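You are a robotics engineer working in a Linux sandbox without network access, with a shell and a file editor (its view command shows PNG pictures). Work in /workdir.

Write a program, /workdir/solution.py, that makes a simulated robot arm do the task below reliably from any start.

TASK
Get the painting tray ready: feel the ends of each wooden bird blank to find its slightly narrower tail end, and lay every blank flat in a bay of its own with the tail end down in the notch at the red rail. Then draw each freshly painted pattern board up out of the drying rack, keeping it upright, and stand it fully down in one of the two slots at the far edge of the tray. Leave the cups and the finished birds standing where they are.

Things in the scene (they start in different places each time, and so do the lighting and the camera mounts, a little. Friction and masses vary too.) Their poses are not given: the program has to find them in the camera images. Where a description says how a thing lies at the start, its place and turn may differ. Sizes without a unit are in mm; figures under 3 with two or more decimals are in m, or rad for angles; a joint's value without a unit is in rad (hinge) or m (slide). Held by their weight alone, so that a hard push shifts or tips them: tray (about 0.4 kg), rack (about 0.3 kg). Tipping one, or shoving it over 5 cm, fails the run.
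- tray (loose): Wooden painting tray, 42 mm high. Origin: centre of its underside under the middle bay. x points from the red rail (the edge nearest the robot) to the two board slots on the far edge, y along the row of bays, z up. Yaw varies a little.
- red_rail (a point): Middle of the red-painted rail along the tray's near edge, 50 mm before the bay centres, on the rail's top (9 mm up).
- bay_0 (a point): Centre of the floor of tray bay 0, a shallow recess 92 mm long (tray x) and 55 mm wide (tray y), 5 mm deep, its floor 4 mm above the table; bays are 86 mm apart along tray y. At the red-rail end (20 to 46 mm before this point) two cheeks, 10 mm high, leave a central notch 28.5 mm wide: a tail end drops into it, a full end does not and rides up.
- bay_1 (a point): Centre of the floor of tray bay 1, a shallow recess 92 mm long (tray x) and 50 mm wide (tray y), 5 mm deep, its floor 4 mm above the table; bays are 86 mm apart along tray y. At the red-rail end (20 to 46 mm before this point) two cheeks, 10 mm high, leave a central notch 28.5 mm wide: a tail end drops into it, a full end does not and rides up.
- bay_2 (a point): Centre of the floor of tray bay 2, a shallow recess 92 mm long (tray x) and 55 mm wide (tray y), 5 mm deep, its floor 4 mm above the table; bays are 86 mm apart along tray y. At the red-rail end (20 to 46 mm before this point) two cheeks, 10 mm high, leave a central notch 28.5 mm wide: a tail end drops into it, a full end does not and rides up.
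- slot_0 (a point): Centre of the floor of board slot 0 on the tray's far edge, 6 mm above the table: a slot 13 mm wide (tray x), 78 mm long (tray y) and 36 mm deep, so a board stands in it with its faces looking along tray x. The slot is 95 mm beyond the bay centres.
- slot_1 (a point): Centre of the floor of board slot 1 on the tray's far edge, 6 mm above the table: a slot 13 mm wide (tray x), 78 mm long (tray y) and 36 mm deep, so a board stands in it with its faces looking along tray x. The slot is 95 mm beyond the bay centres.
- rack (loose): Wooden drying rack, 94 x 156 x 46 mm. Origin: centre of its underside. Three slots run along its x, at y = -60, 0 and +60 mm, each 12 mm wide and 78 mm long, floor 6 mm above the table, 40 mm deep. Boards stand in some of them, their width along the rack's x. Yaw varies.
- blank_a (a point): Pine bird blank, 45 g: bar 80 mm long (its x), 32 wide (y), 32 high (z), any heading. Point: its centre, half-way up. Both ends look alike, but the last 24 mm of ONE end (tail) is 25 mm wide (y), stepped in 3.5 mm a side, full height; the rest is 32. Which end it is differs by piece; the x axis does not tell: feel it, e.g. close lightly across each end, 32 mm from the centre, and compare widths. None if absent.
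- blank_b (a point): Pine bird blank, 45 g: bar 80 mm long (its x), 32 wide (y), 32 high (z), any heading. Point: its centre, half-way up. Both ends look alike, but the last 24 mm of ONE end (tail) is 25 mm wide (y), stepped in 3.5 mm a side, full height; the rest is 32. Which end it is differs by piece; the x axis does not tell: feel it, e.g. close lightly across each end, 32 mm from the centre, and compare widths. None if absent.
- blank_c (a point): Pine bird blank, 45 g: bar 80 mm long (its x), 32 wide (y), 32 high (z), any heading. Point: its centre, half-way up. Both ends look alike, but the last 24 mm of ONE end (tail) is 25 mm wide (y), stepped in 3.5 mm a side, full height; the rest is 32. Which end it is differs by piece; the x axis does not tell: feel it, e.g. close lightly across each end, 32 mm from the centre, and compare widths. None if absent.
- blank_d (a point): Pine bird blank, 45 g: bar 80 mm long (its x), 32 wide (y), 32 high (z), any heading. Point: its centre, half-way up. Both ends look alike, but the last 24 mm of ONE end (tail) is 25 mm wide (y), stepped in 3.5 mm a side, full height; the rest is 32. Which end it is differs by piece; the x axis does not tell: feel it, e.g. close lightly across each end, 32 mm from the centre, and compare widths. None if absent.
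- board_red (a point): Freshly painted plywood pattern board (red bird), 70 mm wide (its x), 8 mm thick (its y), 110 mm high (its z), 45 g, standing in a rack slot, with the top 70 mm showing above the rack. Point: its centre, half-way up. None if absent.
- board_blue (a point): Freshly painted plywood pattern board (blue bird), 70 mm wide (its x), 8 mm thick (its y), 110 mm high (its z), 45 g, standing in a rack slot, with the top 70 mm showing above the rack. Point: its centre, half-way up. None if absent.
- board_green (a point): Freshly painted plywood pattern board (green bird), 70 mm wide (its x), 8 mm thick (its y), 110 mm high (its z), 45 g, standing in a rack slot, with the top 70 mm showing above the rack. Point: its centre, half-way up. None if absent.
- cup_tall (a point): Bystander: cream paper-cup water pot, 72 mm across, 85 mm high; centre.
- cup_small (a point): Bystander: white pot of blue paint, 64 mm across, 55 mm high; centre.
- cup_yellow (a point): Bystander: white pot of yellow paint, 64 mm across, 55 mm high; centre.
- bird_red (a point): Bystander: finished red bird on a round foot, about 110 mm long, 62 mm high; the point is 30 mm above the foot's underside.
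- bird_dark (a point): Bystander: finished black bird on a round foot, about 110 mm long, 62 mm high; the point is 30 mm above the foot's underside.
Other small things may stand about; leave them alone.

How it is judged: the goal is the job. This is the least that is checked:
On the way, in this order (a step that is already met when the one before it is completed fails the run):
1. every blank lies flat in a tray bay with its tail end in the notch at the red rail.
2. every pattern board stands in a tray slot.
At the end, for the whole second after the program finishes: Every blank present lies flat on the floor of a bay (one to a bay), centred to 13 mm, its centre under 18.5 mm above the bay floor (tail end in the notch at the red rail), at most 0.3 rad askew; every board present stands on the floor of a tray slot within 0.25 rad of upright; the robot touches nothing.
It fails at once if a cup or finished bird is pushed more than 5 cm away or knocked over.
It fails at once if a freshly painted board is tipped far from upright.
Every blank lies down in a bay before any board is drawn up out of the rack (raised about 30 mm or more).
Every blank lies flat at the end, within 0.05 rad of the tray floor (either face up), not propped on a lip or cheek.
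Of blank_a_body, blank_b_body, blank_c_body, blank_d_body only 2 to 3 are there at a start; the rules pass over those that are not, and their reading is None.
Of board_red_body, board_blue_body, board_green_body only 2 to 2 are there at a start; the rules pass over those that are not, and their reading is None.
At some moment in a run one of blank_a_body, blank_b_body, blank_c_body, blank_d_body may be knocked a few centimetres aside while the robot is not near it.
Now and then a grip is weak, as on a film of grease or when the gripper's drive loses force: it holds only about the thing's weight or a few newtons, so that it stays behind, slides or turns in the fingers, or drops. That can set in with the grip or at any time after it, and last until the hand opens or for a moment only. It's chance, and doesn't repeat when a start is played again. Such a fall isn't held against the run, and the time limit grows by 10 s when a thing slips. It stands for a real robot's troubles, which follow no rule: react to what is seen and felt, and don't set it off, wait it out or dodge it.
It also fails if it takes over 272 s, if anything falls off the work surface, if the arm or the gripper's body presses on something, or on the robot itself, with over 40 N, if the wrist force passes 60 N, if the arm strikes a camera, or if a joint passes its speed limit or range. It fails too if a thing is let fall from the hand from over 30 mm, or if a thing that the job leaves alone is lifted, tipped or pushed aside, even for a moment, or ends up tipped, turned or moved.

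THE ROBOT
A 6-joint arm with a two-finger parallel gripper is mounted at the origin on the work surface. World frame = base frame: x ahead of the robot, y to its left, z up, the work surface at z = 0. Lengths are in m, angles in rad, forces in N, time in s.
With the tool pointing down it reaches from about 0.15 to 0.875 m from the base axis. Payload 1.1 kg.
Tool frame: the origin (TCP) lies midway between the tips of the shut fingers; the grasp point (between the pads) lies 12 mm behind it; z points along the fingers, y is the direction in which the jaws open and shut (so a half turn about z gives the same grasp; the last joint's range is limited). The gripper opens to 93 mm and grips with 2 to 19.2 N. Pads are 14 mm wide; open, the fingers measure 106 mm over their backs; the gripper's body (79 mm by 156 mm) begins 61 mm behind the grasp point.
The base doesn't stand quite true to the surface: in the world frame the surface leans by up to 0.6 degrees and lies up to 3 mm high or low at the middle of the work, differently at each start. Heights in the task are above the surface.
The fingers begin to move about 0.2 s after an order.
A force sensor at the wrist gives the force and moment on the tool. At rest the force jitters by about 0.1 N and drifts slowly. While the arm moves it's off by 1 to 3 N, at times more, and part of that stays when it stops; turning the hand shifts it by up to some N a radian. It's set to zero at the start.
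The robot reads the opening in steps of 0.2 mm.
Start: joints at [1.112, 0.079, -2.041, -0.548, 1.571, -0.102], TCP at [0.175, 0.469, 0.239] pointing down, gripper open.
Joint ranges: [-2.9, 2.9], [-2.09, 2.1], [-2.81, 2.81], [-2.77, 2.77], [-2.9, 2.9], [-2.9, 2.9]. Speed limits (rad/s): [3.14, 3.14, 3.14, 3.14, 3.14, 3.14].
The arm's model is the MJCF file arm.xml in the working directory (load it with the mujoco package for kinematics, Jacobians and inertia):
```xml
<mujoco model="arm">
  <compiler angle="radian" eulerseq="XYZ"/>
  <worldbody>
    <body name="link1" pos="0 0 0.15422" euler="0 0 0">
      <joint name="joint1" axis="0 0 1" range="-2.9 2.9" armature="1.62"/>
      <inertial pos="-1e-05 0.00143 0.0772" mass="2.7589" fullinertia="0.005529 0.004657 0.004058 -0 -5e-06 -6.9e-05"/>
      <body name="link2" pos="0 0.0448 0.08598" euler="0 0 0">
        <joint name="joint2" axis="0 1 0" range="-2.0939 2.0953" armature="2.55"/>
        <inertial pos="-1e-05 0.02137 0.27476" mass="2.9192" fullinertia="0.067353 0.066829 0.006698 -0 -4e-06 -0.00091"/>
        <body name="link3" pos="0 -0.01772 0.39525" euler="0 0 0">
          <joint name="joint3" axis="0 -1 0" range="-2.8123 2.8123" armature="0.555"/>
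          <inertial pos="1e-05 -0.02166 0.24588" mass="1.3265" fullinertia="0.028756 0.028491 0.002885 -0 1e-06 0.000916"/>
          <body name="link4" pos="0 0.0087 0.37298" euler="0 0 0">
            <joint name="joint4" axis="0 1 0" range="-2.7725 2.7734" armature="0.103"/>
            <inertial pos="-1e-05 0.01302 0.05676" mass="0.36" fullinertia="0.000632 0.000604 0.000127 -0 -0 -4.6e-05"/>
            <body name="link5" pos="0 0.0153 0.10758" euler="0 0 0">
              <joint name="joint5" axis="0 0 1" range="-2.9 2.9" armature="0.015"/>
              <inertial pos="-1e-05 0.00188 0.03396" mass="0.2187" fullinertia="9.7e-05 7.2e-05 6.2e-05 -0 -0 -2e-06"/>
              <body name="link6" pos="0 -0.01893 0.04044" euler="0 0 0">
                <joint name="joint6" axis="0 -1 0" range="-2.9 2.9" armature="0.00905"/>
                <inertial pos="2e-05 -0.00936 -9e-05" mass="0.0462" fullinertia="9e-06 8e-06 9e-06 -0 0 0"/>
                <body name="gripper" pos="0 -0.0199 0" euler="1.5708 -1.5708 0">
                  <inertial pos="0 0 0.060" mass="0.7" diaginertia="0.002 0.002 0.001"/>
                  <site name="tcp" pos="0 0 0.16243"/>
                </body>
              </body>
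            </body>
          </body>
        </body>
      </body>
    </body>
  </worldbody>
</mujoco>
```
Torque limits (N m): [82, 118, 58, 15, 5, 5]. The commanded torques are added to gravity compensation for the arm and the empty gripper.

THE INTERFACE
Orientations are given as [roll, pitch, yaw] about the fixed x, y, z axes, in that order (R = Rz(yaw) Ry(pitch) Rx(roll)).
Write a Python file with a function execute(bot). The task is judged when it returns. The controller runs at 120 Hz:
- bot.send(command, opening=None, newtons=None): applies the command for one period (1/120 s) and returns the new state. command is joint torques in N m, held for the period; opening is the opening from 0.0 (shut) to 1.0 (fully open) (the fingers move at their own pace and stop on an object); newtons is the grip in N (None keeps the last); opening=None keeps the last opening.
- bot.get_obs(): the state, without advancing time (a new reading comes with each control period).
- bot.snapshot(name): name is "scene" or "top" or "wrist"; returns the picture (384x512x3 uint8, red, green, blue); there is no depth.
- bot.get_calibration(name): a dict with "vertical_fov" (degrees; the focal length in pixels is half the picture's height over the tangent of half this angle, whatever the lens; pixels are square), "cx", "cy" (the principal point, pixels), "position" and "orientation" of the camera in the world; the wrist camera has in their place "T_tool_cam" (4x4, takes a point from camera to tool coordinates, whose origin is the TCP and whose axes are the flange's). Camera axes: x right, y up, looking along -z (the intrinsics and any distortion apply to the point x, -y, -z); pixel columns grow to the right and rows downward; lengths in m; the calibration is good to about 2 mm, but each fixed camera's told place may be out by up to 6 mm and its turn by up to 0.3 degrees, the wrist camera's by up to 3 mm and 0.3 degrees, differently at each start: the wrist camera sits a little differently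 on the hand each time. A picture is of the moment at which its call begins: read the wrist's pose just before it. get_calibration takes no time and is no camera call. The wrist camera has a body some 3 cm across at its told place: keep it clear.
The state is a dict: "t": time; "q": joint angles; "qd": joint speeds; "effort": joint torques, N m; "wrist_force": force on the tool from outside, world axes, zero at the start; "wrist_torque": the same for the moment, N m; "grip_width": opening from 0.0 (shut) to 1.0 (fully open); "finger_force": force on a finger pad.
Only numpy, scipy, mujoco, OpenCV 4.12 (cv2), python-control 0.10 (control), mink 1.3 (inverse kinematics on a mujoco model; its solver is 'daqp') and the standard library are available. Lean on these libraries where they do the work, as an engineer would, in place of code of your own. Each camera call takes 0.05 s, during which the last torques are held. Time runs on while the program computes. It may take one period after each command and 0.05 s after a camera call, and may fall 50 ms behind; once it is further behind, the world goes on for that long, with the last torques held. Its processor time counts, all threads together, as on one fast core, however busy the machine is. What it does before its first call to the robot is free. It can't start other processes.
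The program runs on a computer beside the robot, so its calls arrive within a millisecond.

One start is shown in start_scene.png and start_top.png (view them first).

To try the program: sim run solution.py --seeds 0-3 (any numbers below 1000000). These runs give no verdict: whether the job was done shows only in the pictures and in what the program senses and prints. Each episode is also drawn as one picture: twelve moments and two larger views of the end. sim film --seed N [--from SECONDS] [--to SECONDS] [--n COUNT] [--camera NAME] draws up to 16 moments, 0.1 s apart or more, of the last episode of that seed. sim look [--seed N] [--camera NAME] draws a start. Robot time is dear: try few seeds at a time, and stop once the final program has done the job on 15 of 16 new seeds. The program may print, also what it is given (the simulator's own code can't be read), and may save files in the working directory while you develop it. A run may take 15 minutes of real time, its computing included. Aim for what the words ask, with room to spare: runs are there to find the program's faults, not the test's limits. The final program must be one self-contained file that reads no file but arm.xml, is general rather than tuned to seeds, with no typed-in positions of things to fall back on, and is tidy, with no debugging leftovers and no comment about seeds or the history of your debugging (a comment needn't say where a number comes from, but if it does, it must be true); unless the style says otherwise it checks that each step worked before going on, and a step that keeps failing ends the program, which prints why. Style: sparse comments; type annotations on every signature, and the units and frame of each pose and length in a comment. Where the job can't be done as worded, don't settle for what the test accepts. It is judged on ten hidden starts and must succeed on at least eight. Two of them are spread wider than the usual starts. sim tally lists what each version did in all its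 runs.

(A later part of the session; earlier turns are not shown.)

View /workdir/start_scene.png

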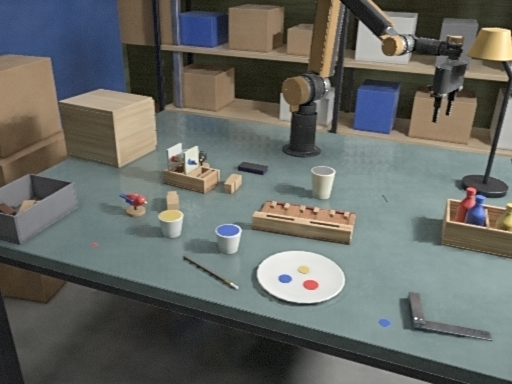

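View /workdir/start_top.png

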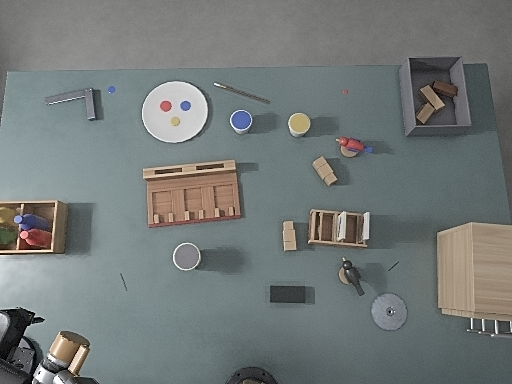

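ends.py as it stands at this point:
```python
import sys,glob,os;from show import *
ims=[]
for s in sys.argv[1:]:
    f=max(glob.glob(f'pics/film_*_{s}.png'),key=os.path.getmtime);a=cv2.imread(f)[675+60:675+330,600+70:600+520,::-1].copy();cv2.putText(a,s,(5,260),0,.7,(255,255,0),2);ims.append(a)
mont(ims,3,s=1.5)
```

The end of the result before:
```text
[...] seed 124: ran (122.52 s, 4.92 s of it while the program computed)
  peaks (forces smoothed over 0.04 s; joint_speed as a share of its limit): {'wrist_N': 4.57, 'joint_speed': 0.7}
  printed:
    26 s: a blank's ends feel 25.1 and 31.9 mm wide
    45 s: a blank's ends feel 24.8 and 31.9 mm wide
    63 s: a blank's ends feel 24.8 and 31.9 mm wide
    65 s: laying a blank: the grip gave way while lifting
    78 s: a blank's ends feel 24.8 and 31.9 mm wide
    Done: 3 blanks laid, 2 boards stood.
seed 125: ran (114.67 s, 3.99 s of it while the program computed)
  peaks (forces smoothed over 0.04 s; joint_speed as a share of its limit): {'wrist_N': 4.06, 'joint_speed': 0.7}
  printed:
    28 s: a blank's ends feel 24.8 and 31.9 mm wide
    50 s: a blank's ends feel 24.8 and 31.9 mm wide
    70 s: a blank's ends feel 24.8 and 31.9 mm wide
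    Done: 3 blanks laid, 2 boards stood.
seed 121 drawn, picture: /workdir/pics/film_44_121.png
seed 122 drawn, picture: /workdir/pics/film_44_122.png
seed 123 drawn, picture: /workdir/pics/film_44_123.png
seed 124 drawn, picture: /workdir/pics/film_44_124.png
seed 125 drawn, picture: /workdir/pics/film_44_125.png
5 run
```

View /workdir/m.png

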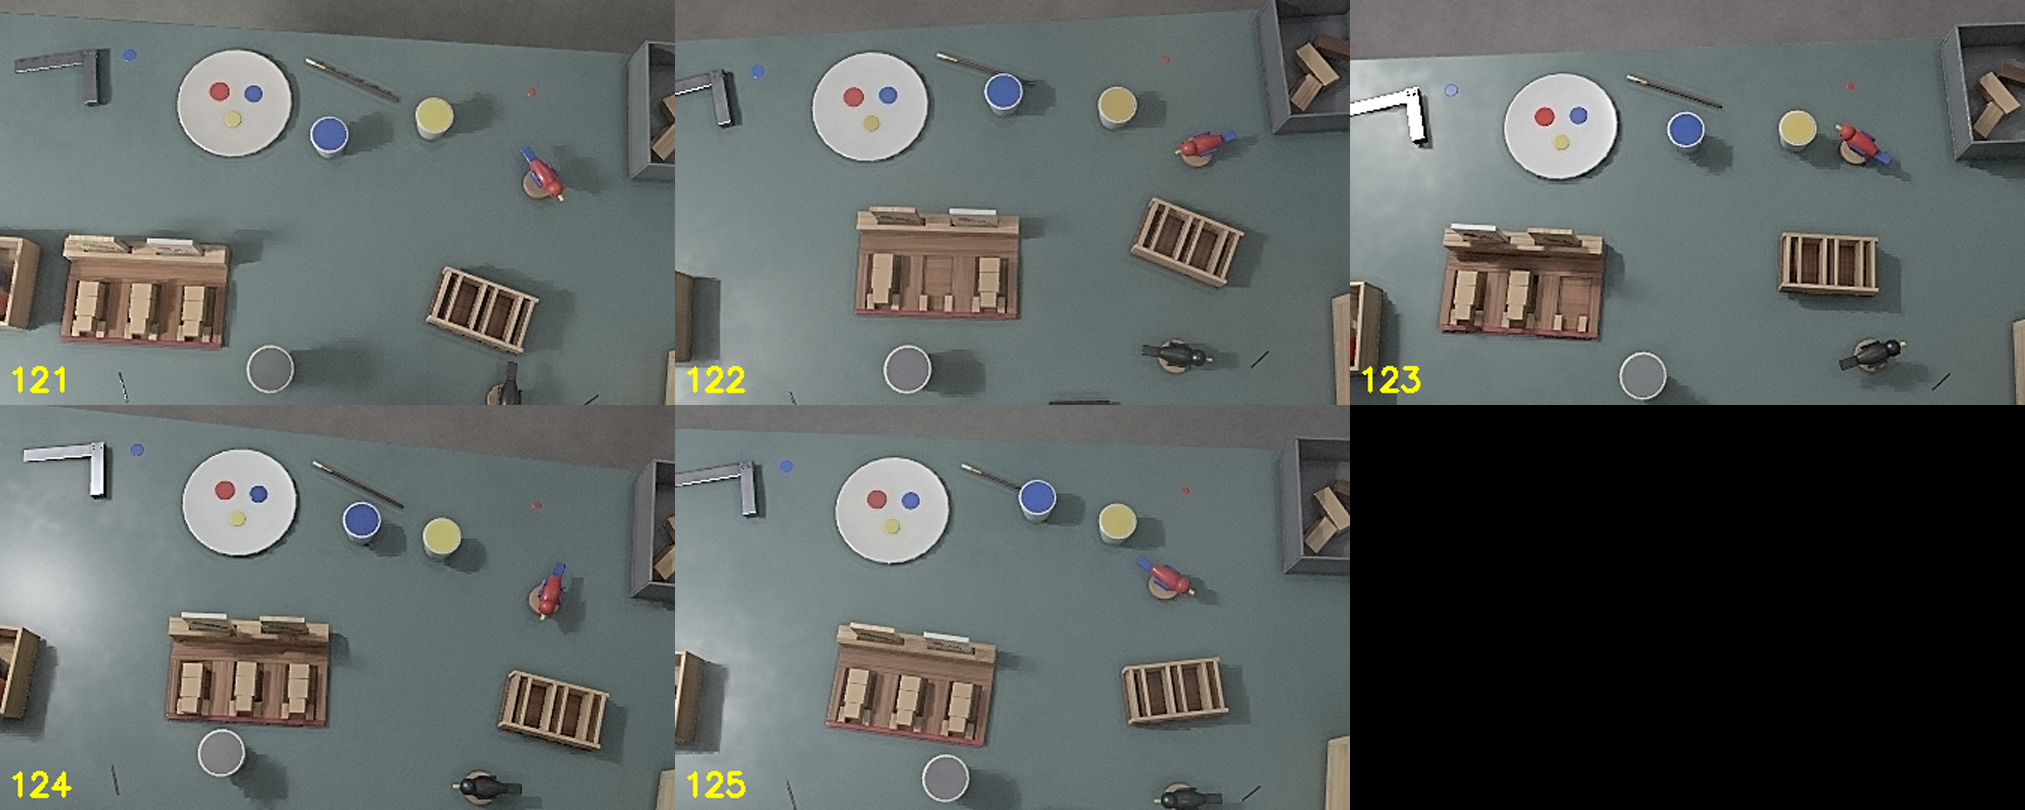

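```bash
cd /workdir && sim run solution.py --seeds 126-131; python ends.py 126 127 128 129 130 131; sim tally | tail -3
```

View /workdir/m.png

```text
seed 126: ran (130.42 s, 4.53 s of it while the program computed)
  peaks (forces smoothed over 0.04 s; joint_speed as a share of its limit): {'wrist_N': 4.05, 'joint_speed': 0.7}
  printed:
    29 s: a blank's ends feel 24.8 and 31.9 mm wide
    31 s: laying a blank: the grip gave way while lifting
    46 s: a blank's ends feel 24.8 and 31.9 mm wide
    65 s: a blank's ends feel 24.8 and 31.9 mm wide
    86 s: a blank's ends feel 24.8 and 31.9 mm wide
    Done: 3 blanks laid, 2 boards stood.
seed 127: ran (152.13 s, 6.37 s of it while the program computed)
  peaks (forces smoothed over 0.04 s; joint_speed as a share of its limit): {'wrist_N': 4.25, 'joint_speed': 0.7}
  printed:
    22 s: moving a blank into the open
    42 s: a blank's ends feel 24.8 and 31.9 mm wide
    61 s: a blank's ends feel 24.8 and 31.9 mm wide
    78 s: moving a blank into the open
    99 s: a blank's ends feel 24.8 and 31.9 mm wide
    Done: 3 blanks laid, 2 boards stood.
seed 128: ran (159.06 s, 5.69 s of it while the program computed)
  peaks (forces smoothed over 0.04 s; joint_speed as a share of its limit): {'wrist_N': 9.86, 'joint_speed': 0.71}
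  printed:
    29 s: a blank's ends feel 24.8 and 31.9 mm wide
    32 s: laying a blank: the grip gave way while lifting
    39 s: moving a blank into the open
    61 s: a blank's ends feel 24.8 and 31.9 mm wide
    74 s: moving a blank into the open
    97 s: a blank's ends feel 24.8 and 31.9 mm wide
    114 s: a blank's ends feel 24.8 and 31.9 mm wide
    Done: 3 blanks laid, 2 boards stood.
seed 129: ran (150.97 s, 6.64 s of it while the program computed)
  peaks (forces smoothed over 0.04 s; joint_speed as a share of its limit): {'wrist_N': 4.23, 'joint_speed': 0.7}
  printed:
    29 s: a blank's ends feel 24.8 and 31.9 mm wide
    48 s: a blank's ends feel 24.8 and 31.9 mm wide
    61 s: moving a blank into the open
    84 s: a blank's ends feel 24.8 and 31.9 mm wide
    Done: 3 blanks laid, 2 boards stood.
seed 130: ran (92.28 s, 3.13 s of it while the program computed)
  peaks (forces smoothed over 0.04 s; joint_speed as a share of its limit): {'wrist_N': 3.89, 'joint_speed': 0.7}
  printed:
    28 s: a blank's ends feel 25.1 and 31.9 mm wide
    47 s: a blank's ends feel 24.8 and 31.9 mm wide
    Done: 2 blanks laid, 2 boards stood.
seed 131: ran (126.17 s, 4.63 s of it while the program computed)
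  peaks (forces smoothed over 0.04 s; joint_speed as a share of its limit): {'wrist_N': 4.23, 'joint_speed': 0.71}
  printed:
    20 s: moving a blank into the open
    40 s: a blank's ends feel 24.8 and 31.9 mm wide
    61 s: a blank's ends feel 24.8 and 31.9 mm wide
    82 s: a blank's ends feel 24.8 and 31.9 mm wide
    Done: 3 blanks laid, 2 boards stood.
seed 126 drawn, picture: /workdir/pics/film_50_126.png
seed 127 drawn, picture: /workdir/pics/film_50_127.png
seed 128 drawn, picture: /workdir/pics/film_50_128.png
seed 129 drawn, picture: /workdir/pics/film_50_129.png
seed 130 drawn, picture: /workdir/pics/film_50_130.png
seed 131 drawn, picture: /workdir/pics/film_50_131.png
6 run
version 7, dev.py: 5 runs, on seeds 31,40,115; peak wrist force 49 N, highest fall 0 mm, largest shift of a thing to be left alone 4 mm
version 8, solution.py: 16 runs, on seeds 100-115; peak wrist force 49 N, highest fall 1 mm, largest shift of a thing to be left alone 0 mm
version 9, solution.py as it stands: 16 runs, on seeds 116-131; peak wrist force 10 N, highest fall 0 mm, largest shift of a thing to be left alone 5 mm
```

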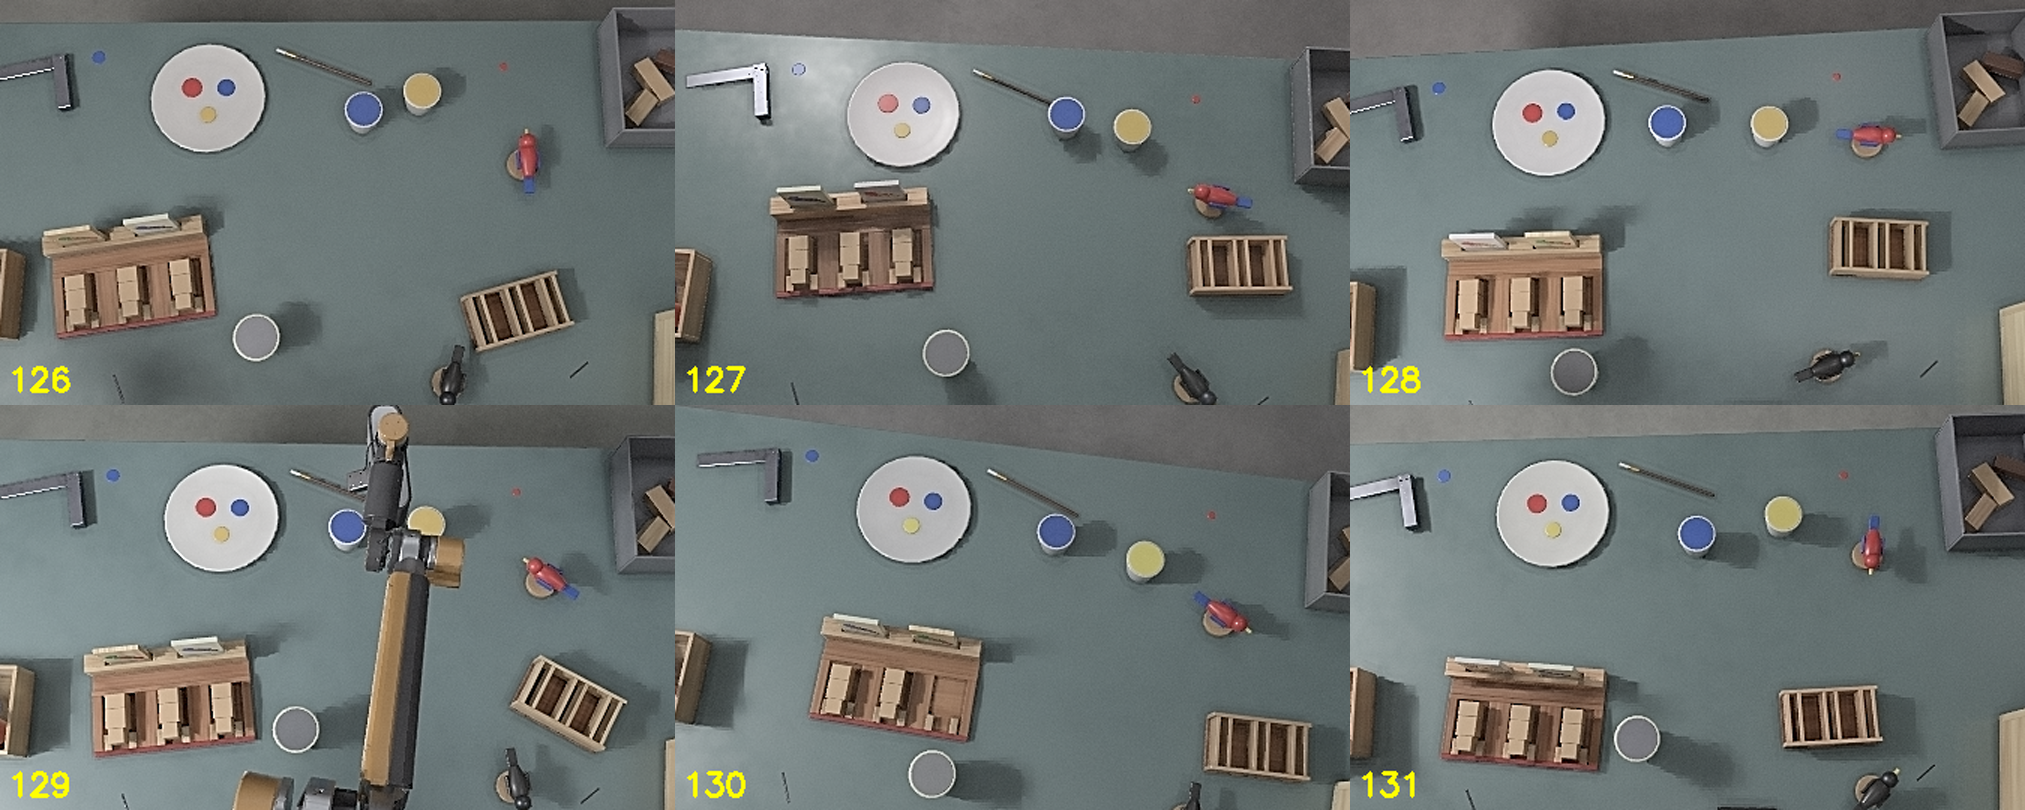

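```bash
cd /workdir && sim tally --help 2>&1 | head; sim film --help 2>&1 | head -20; cat show.py; ls -t pics | head -20
```

```bash
cd /workdir && cp $(ls -t pics/film_*_128.png | head -1) m2.png
```

View /workdir/m2.png

```text
usage: sim tally [-h] [program]

positional arguments:
  program

options:
  -h, --help  show this help message and exit
usage: sim film [-h] [--seed SEED] [--from START] [--to STOP] [--n N]
                [--camera CAMERA]

options:
  -h, --help       show this help message and exit
  --seed SEED
  --from START
  --to STOP
  --n N
  --camera CAMERA
import cv2,numpy as np
def mont(ims,n=3,f='m.png',s=1):
    ims=[cv2.resize(i,None,fx=s,fy=s,interpolation=cv2.INTER_CUBIC) for i in ims]
    while len(ims)%n: ims.append(ims[0]*0)
    cv2.imwrite(f,np.vstack([np.hstack(ims[i:i+n]) for i in range(0,len(ims),n)])[:,:,::-1])
film_50_131.png
film_50_130.png
film_50_129.png
film_50_128.png
film_50_127.png
film_50_126.png
film_44_125.png
film_44_124.png
film_44_123.png
film_44_122.png
film_44_121.png
film_39_120.png
film_39_119.png
film_39_118.png
film_39_117.png
film_39_116.png
film_34_115.png
film_34_31.png
film_32_115.png
film_31_115.png
```

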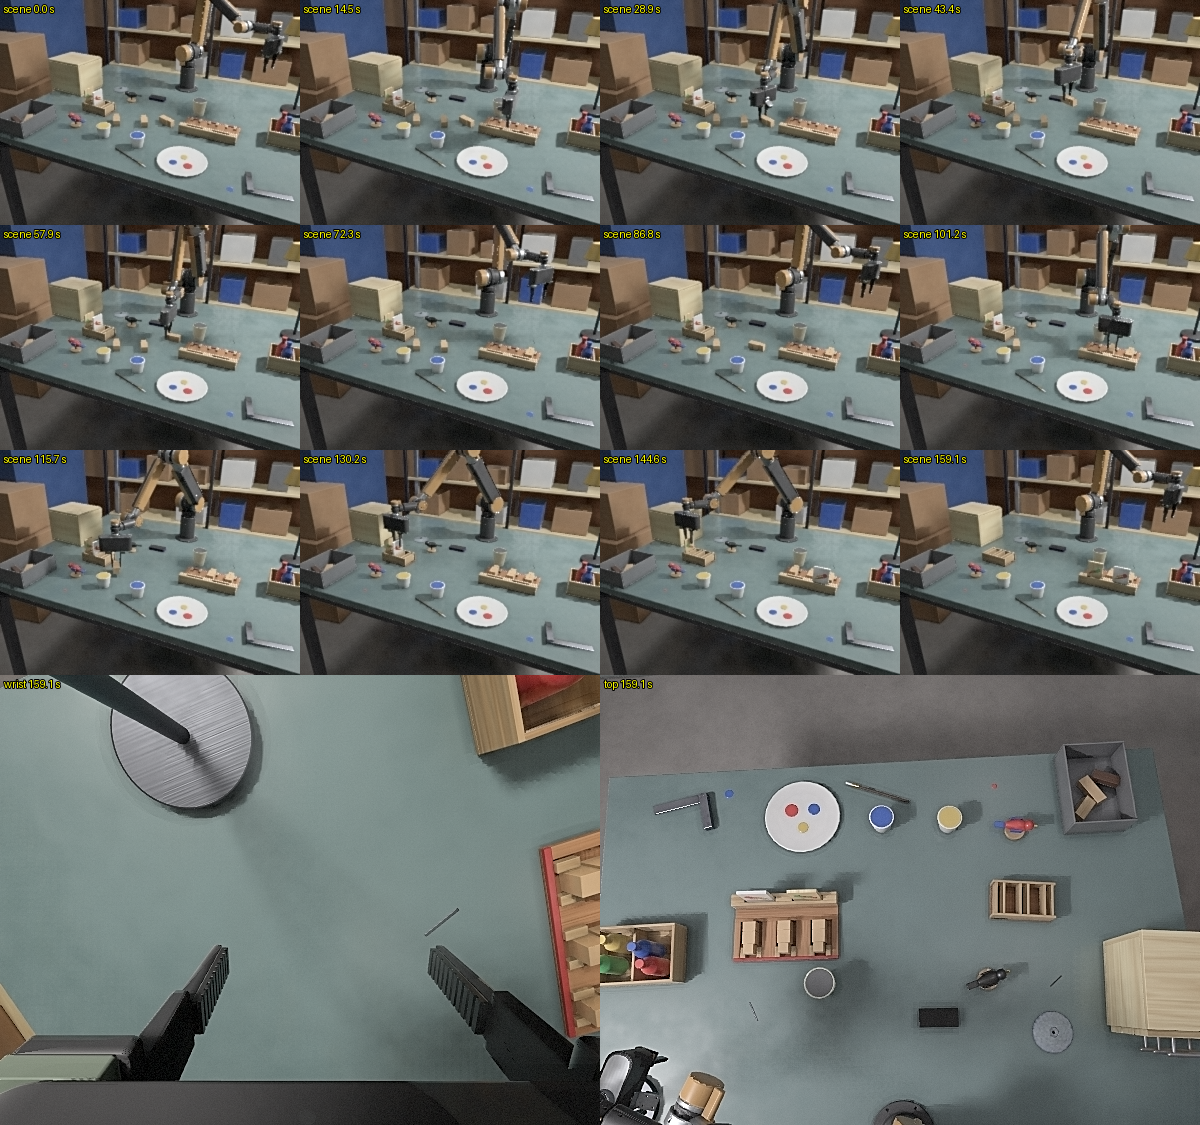

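```bash
cd /workdir && for s in $(seq 116 131); do sim film --seed $s --n 2 --camera top | tail -1; done; python -c "
import cv2,glob,os
f=max(glob.glob('pics/*'),key=os.path.getmtime);print(f,cv2.imread(f).shape)"
```

```text
picture: /workdir/pics/part_3_116.png
picture: /workdir/pics/part_4_117.png
picture: /workdir/pics/part_5_118.png
picture: /workdir/pics/part_6_119.png
picture: /workdir/pics/part_7_120.png
picture: /workdir/pics/part_8_121.png
picture: /workdir/pics/part_9_122.png
picture: /workdir/pics/part_10_123.png
picture: /workdir/pics/part_11_124.png
picture: /workdir/pics/part_12_125.png
picture: /workdir/pics/part_13_126.png
picture: /workdir/pics/part_14_127.png
picture: /workdir/pics/part_15_128.png
picture: /workdir/pics/part_16_129.png
picture: /workdir/pics/part_17_130.png
picture: /workdir/pics/part_18_131.png
pics/part_18_131.png (450, 1200, 3)
```

```bash
cd /workdir && python -c "
import cv2,glob,os,numpy as np
from show import *
ims=[]
for s in range(116,132):
    f=max(glob.glob(f'pics/part_*_{s}.png'),key=os.path.getmtime);a=cv2.imread(f)[:,:,::-1].astype(int)
    d=np.clip(128+2*(a[:,600:]-a[:,:600]),0,255).astype(np.uint8)[70:400,100:520].copy()
    cv2.putText(d,str(s),(5,320),0,.7,(255,255,0),2);ims.append(d)
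mont(ims,4,s=1.2)"
```

View /workdir/m.png

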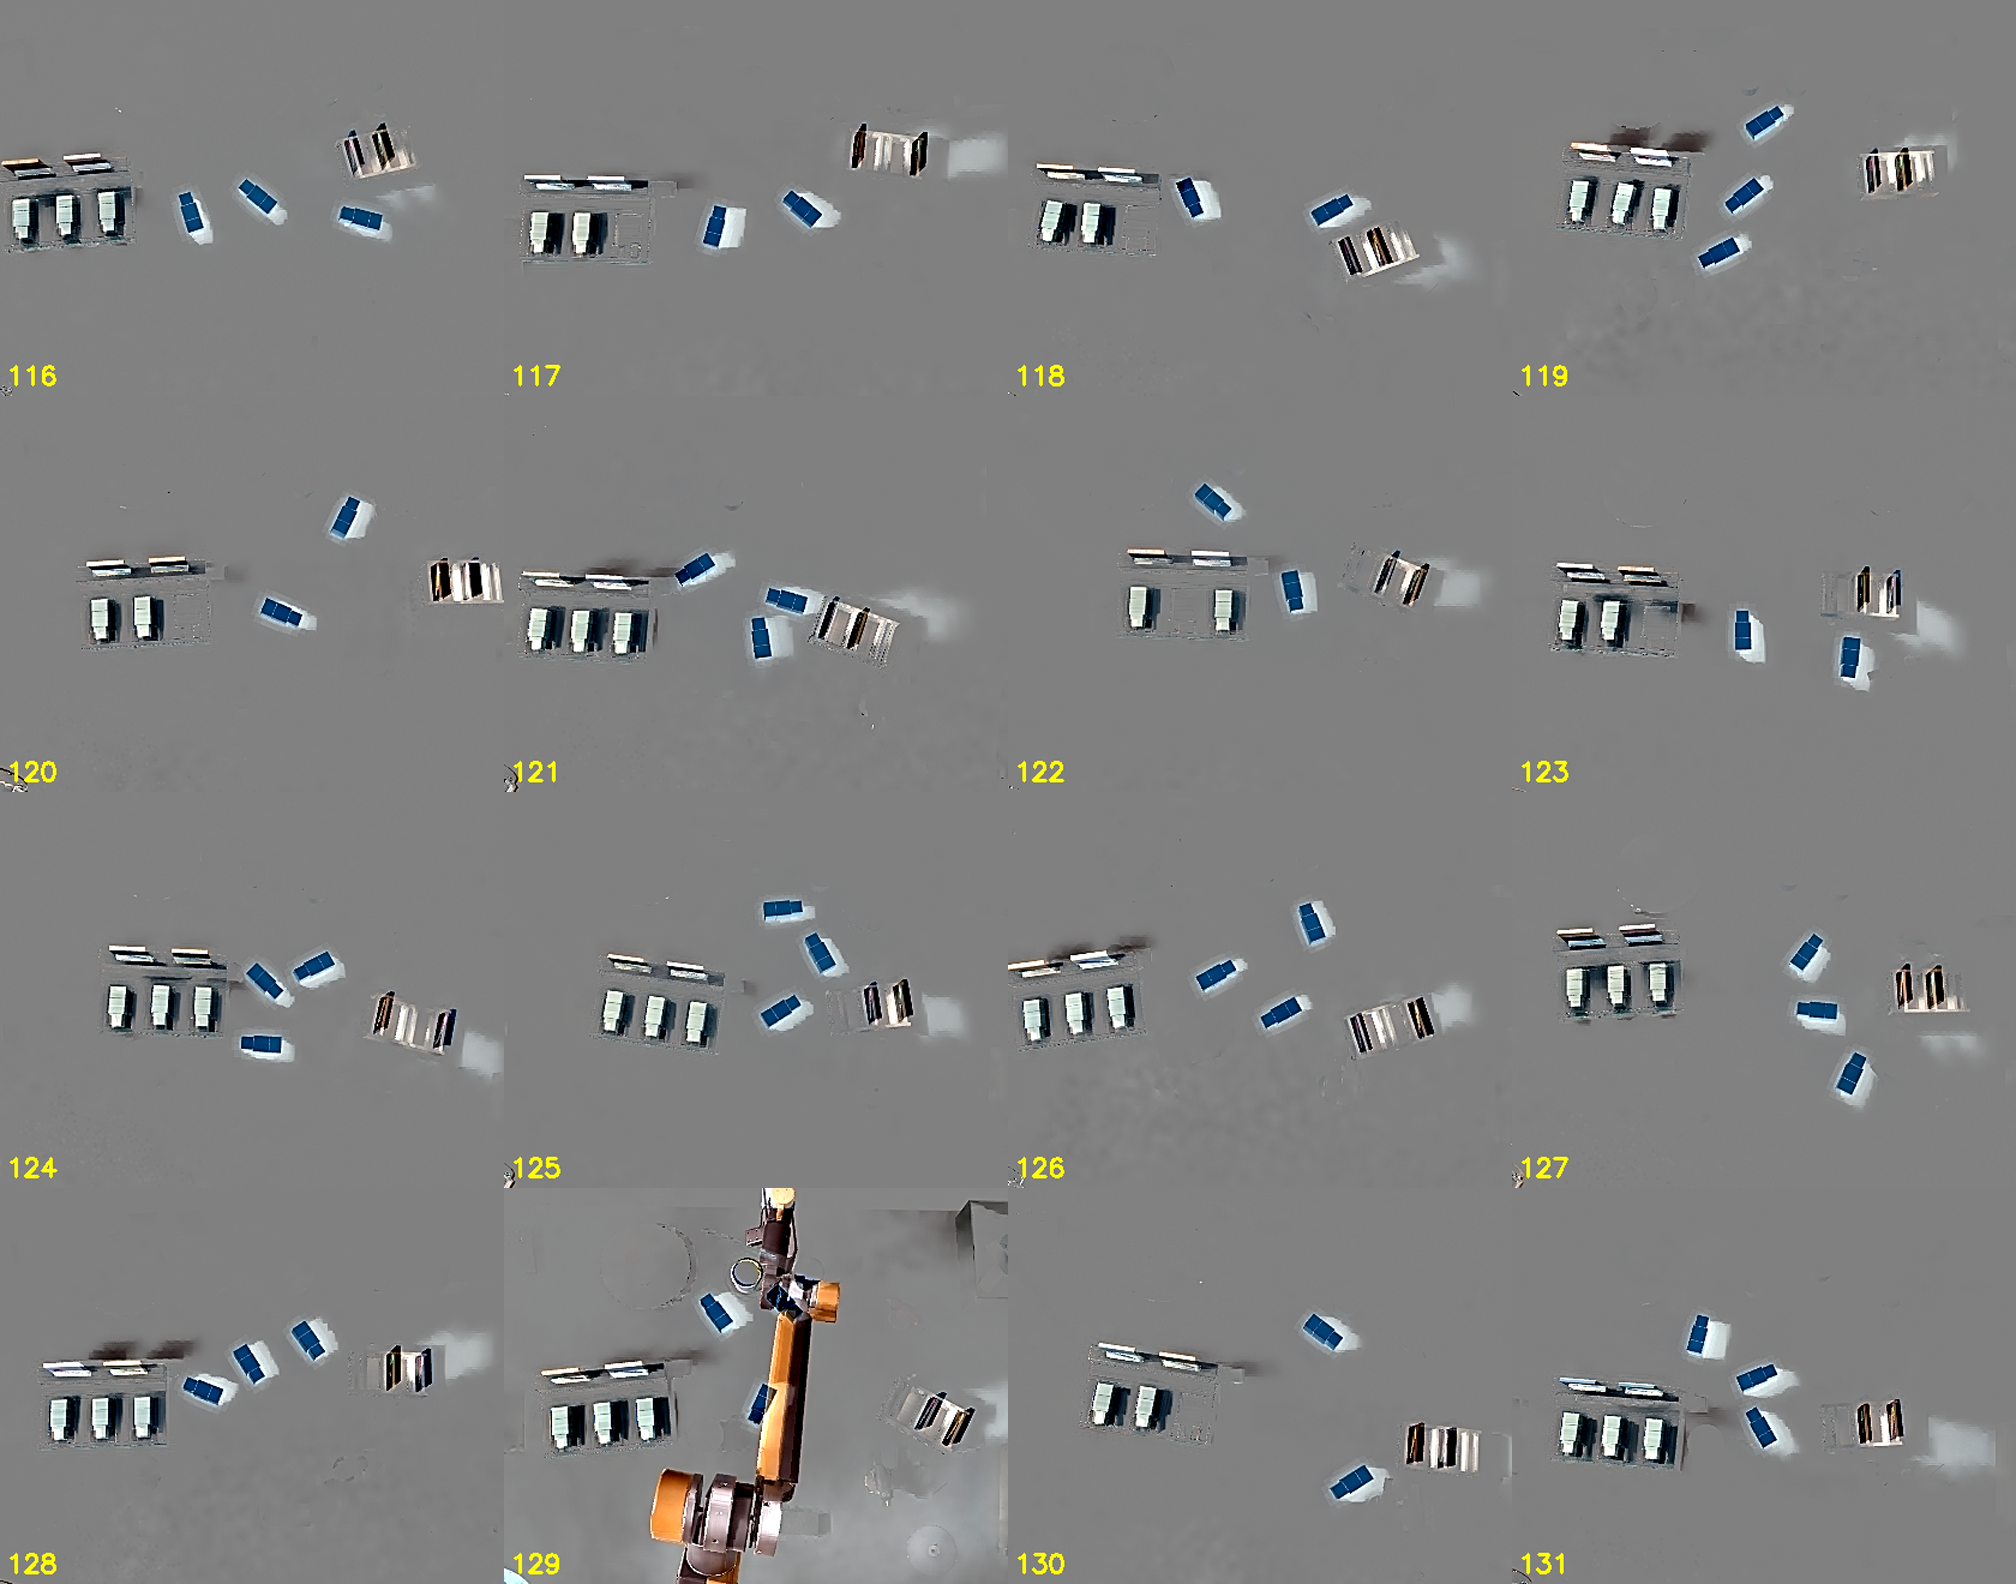

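```bash
cd /workdir && sim film --seed 129 --from 0 --to 75 --n 16 --camera top | tail -1; cp $(ls -t pics/part_*_129.png | head -1) m2.png
```

View /workdir/m2.png

```text
picture: /workdir/pics/part_19_129.png
```

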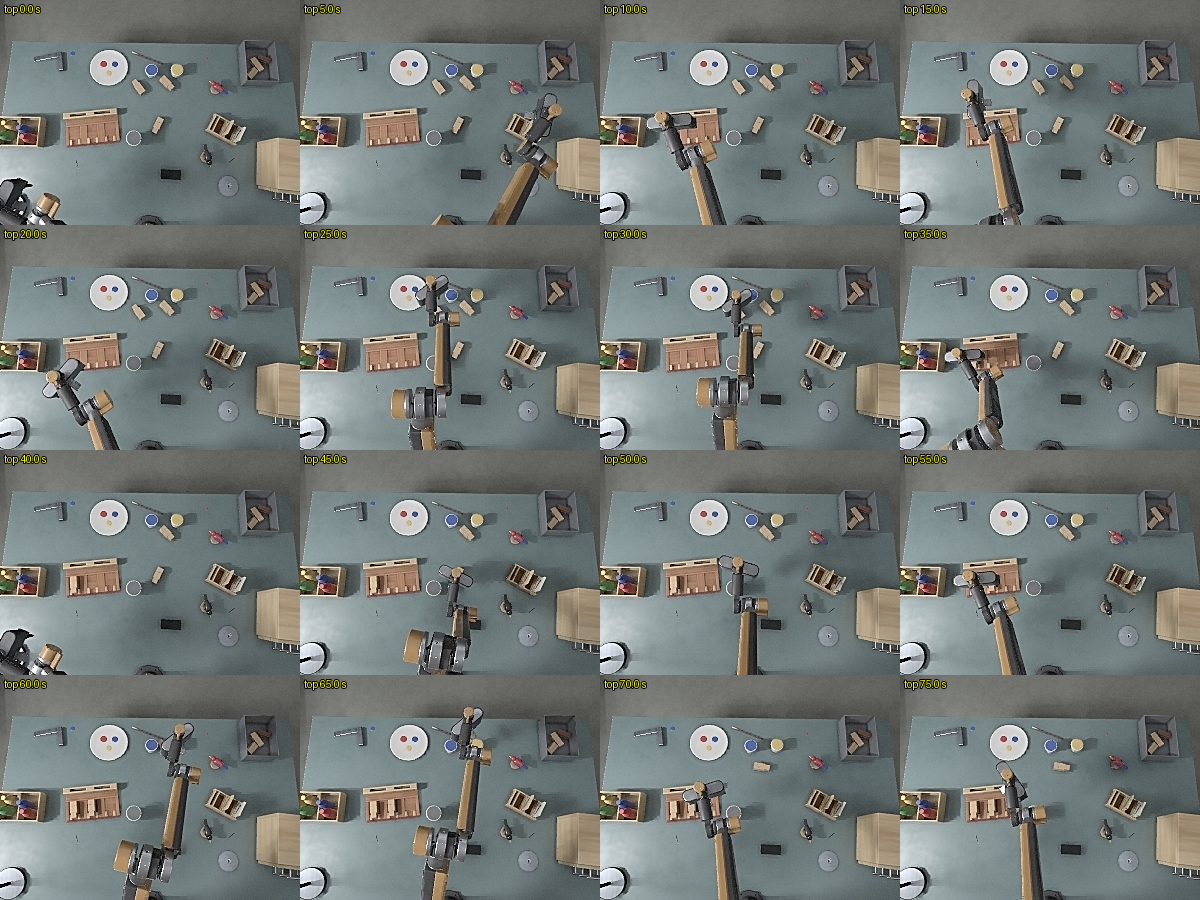

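```bash
cd /workdir && cat > trk.py <<'E'
import subprocess,cv2,numpy as np,sys
from show import *
ims=[]
for a,b in [(0,20),(40,58),(61,63),(64,65),(66,67),(68,70)]:
    o=subprocess.run(f'sim film --seed 129 --from {a} --to {b} --n 2 --camera top',shell=True,capture_output=True,text=True).stdout.split()[-1]
    im=cv2.imread(o)[:,:,::-1]
    for t,x in((a,0),(b,600)):
        c=im[100:220,x+260:x+400].astype(int)
        m=(c[...,2]>c[...,0]+60)&(c[...,2]>c[...,1]+40)
        print(t,m.sum(),np.argwhere(m).mean(0) if m.any() else None)
        c=cv2.resize(c.astype(np.uint8),None,fx=3,fy=3,interpolation=cv2.INTER_CUBIC);cv2.putText(c,str(t),(5,25),0,.8,(255,255,0),2);ims.append(c)
mont(ims,4)
E
python trk.py
```

View /workdir/m.png

```text
0 293 [39.52901024 42.51535836]
20 298 [39.61409396 42.54026846]
40 293 [39.52901024 42.51535836]
58 293 [39.52901024 42.51535836]
61 290 [39.53793103 42.45517241]
63 152 [39.5        38.39473684]
64 152 [39.5        38.39473684]
65 295 [40.78644068 41.12881356]
66 295 [40.74576271 41.22033898]
67 291 [40.68728522 41.12371134]
68 292 [40.70890411 41.09931507]
70 302 [40.81456954 41.21192053]
```

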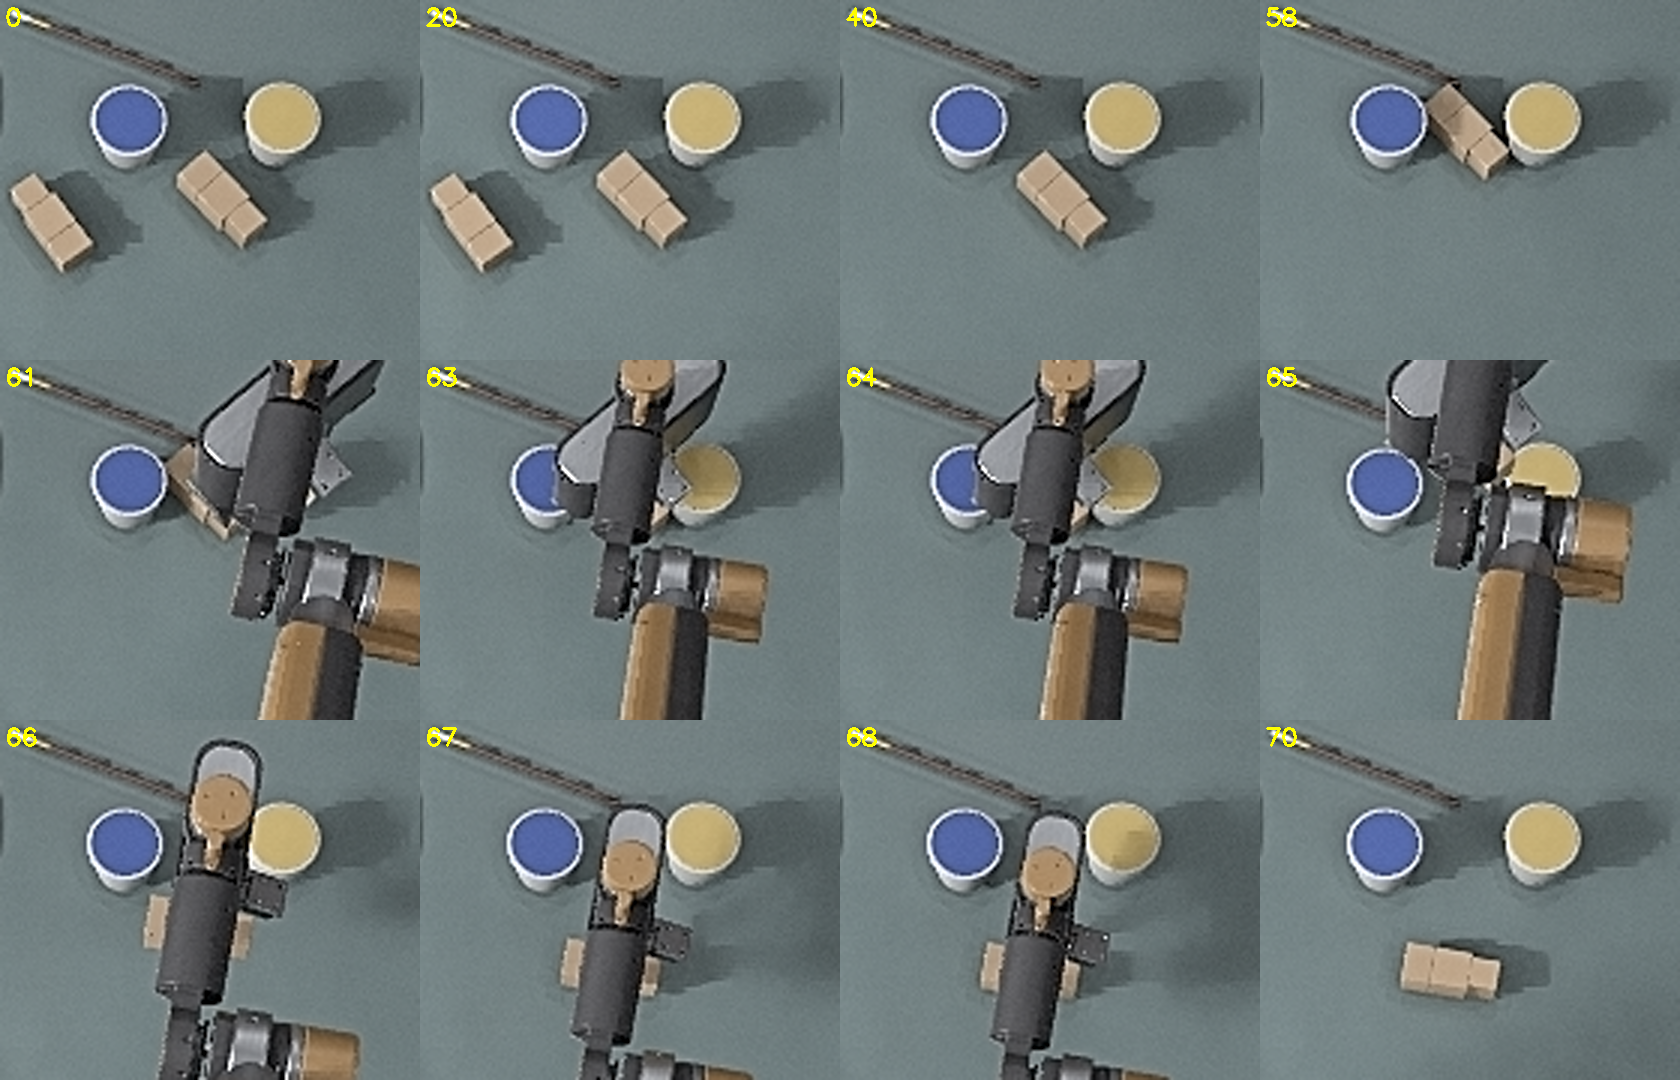

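```bash
cd /workdir && sim film --seed 129 --from 62 --to 65.3 --n 12 --camera wrist | tail -1; cp $(ls -t pics/part_*_129.png | head -1) m2.png
python - <<'E'
import subprocess,cv2
from show import *
ims=[]
for s,T in ((118,115.4),(119,111.6)):
    for a,b in ((T-4.5,T-3.8),(T-3.2,T-2.6)):
        o=subprocess.run(f'sim film --seed {s} --from {a} --to {b} --n 2 --camera wrist',shell=True,capture_output=True,text=True).stdout.split()[-1]
        ims.append(cv2.imread(o)[:,:,::-1])
mont(ims,2,f='m3.png',s=0.85)
E
```

View /workdir/m2.png

View /workdir/m3.png

```text
picture: /workdir/pics/part_26_129.png
```

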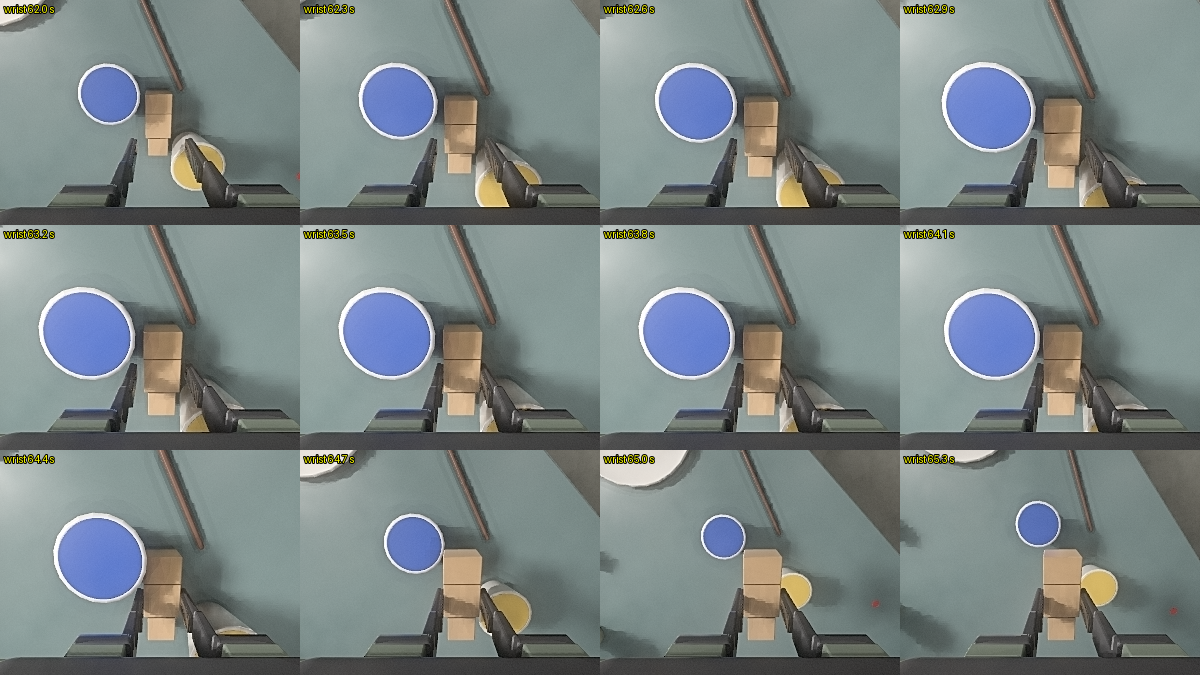

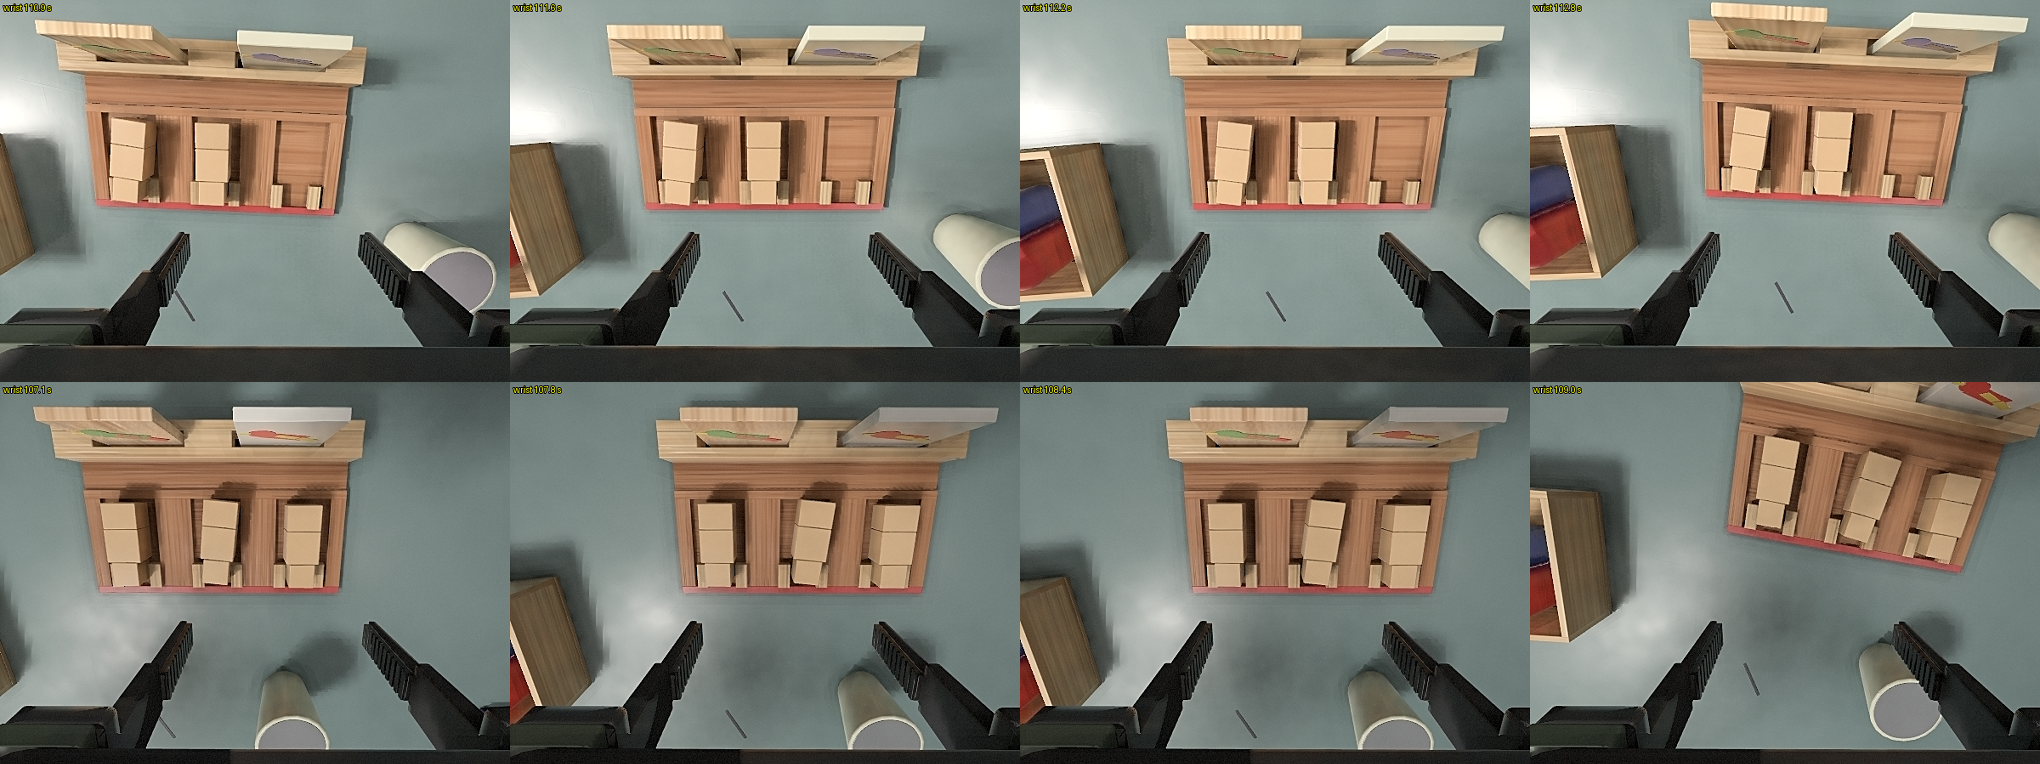

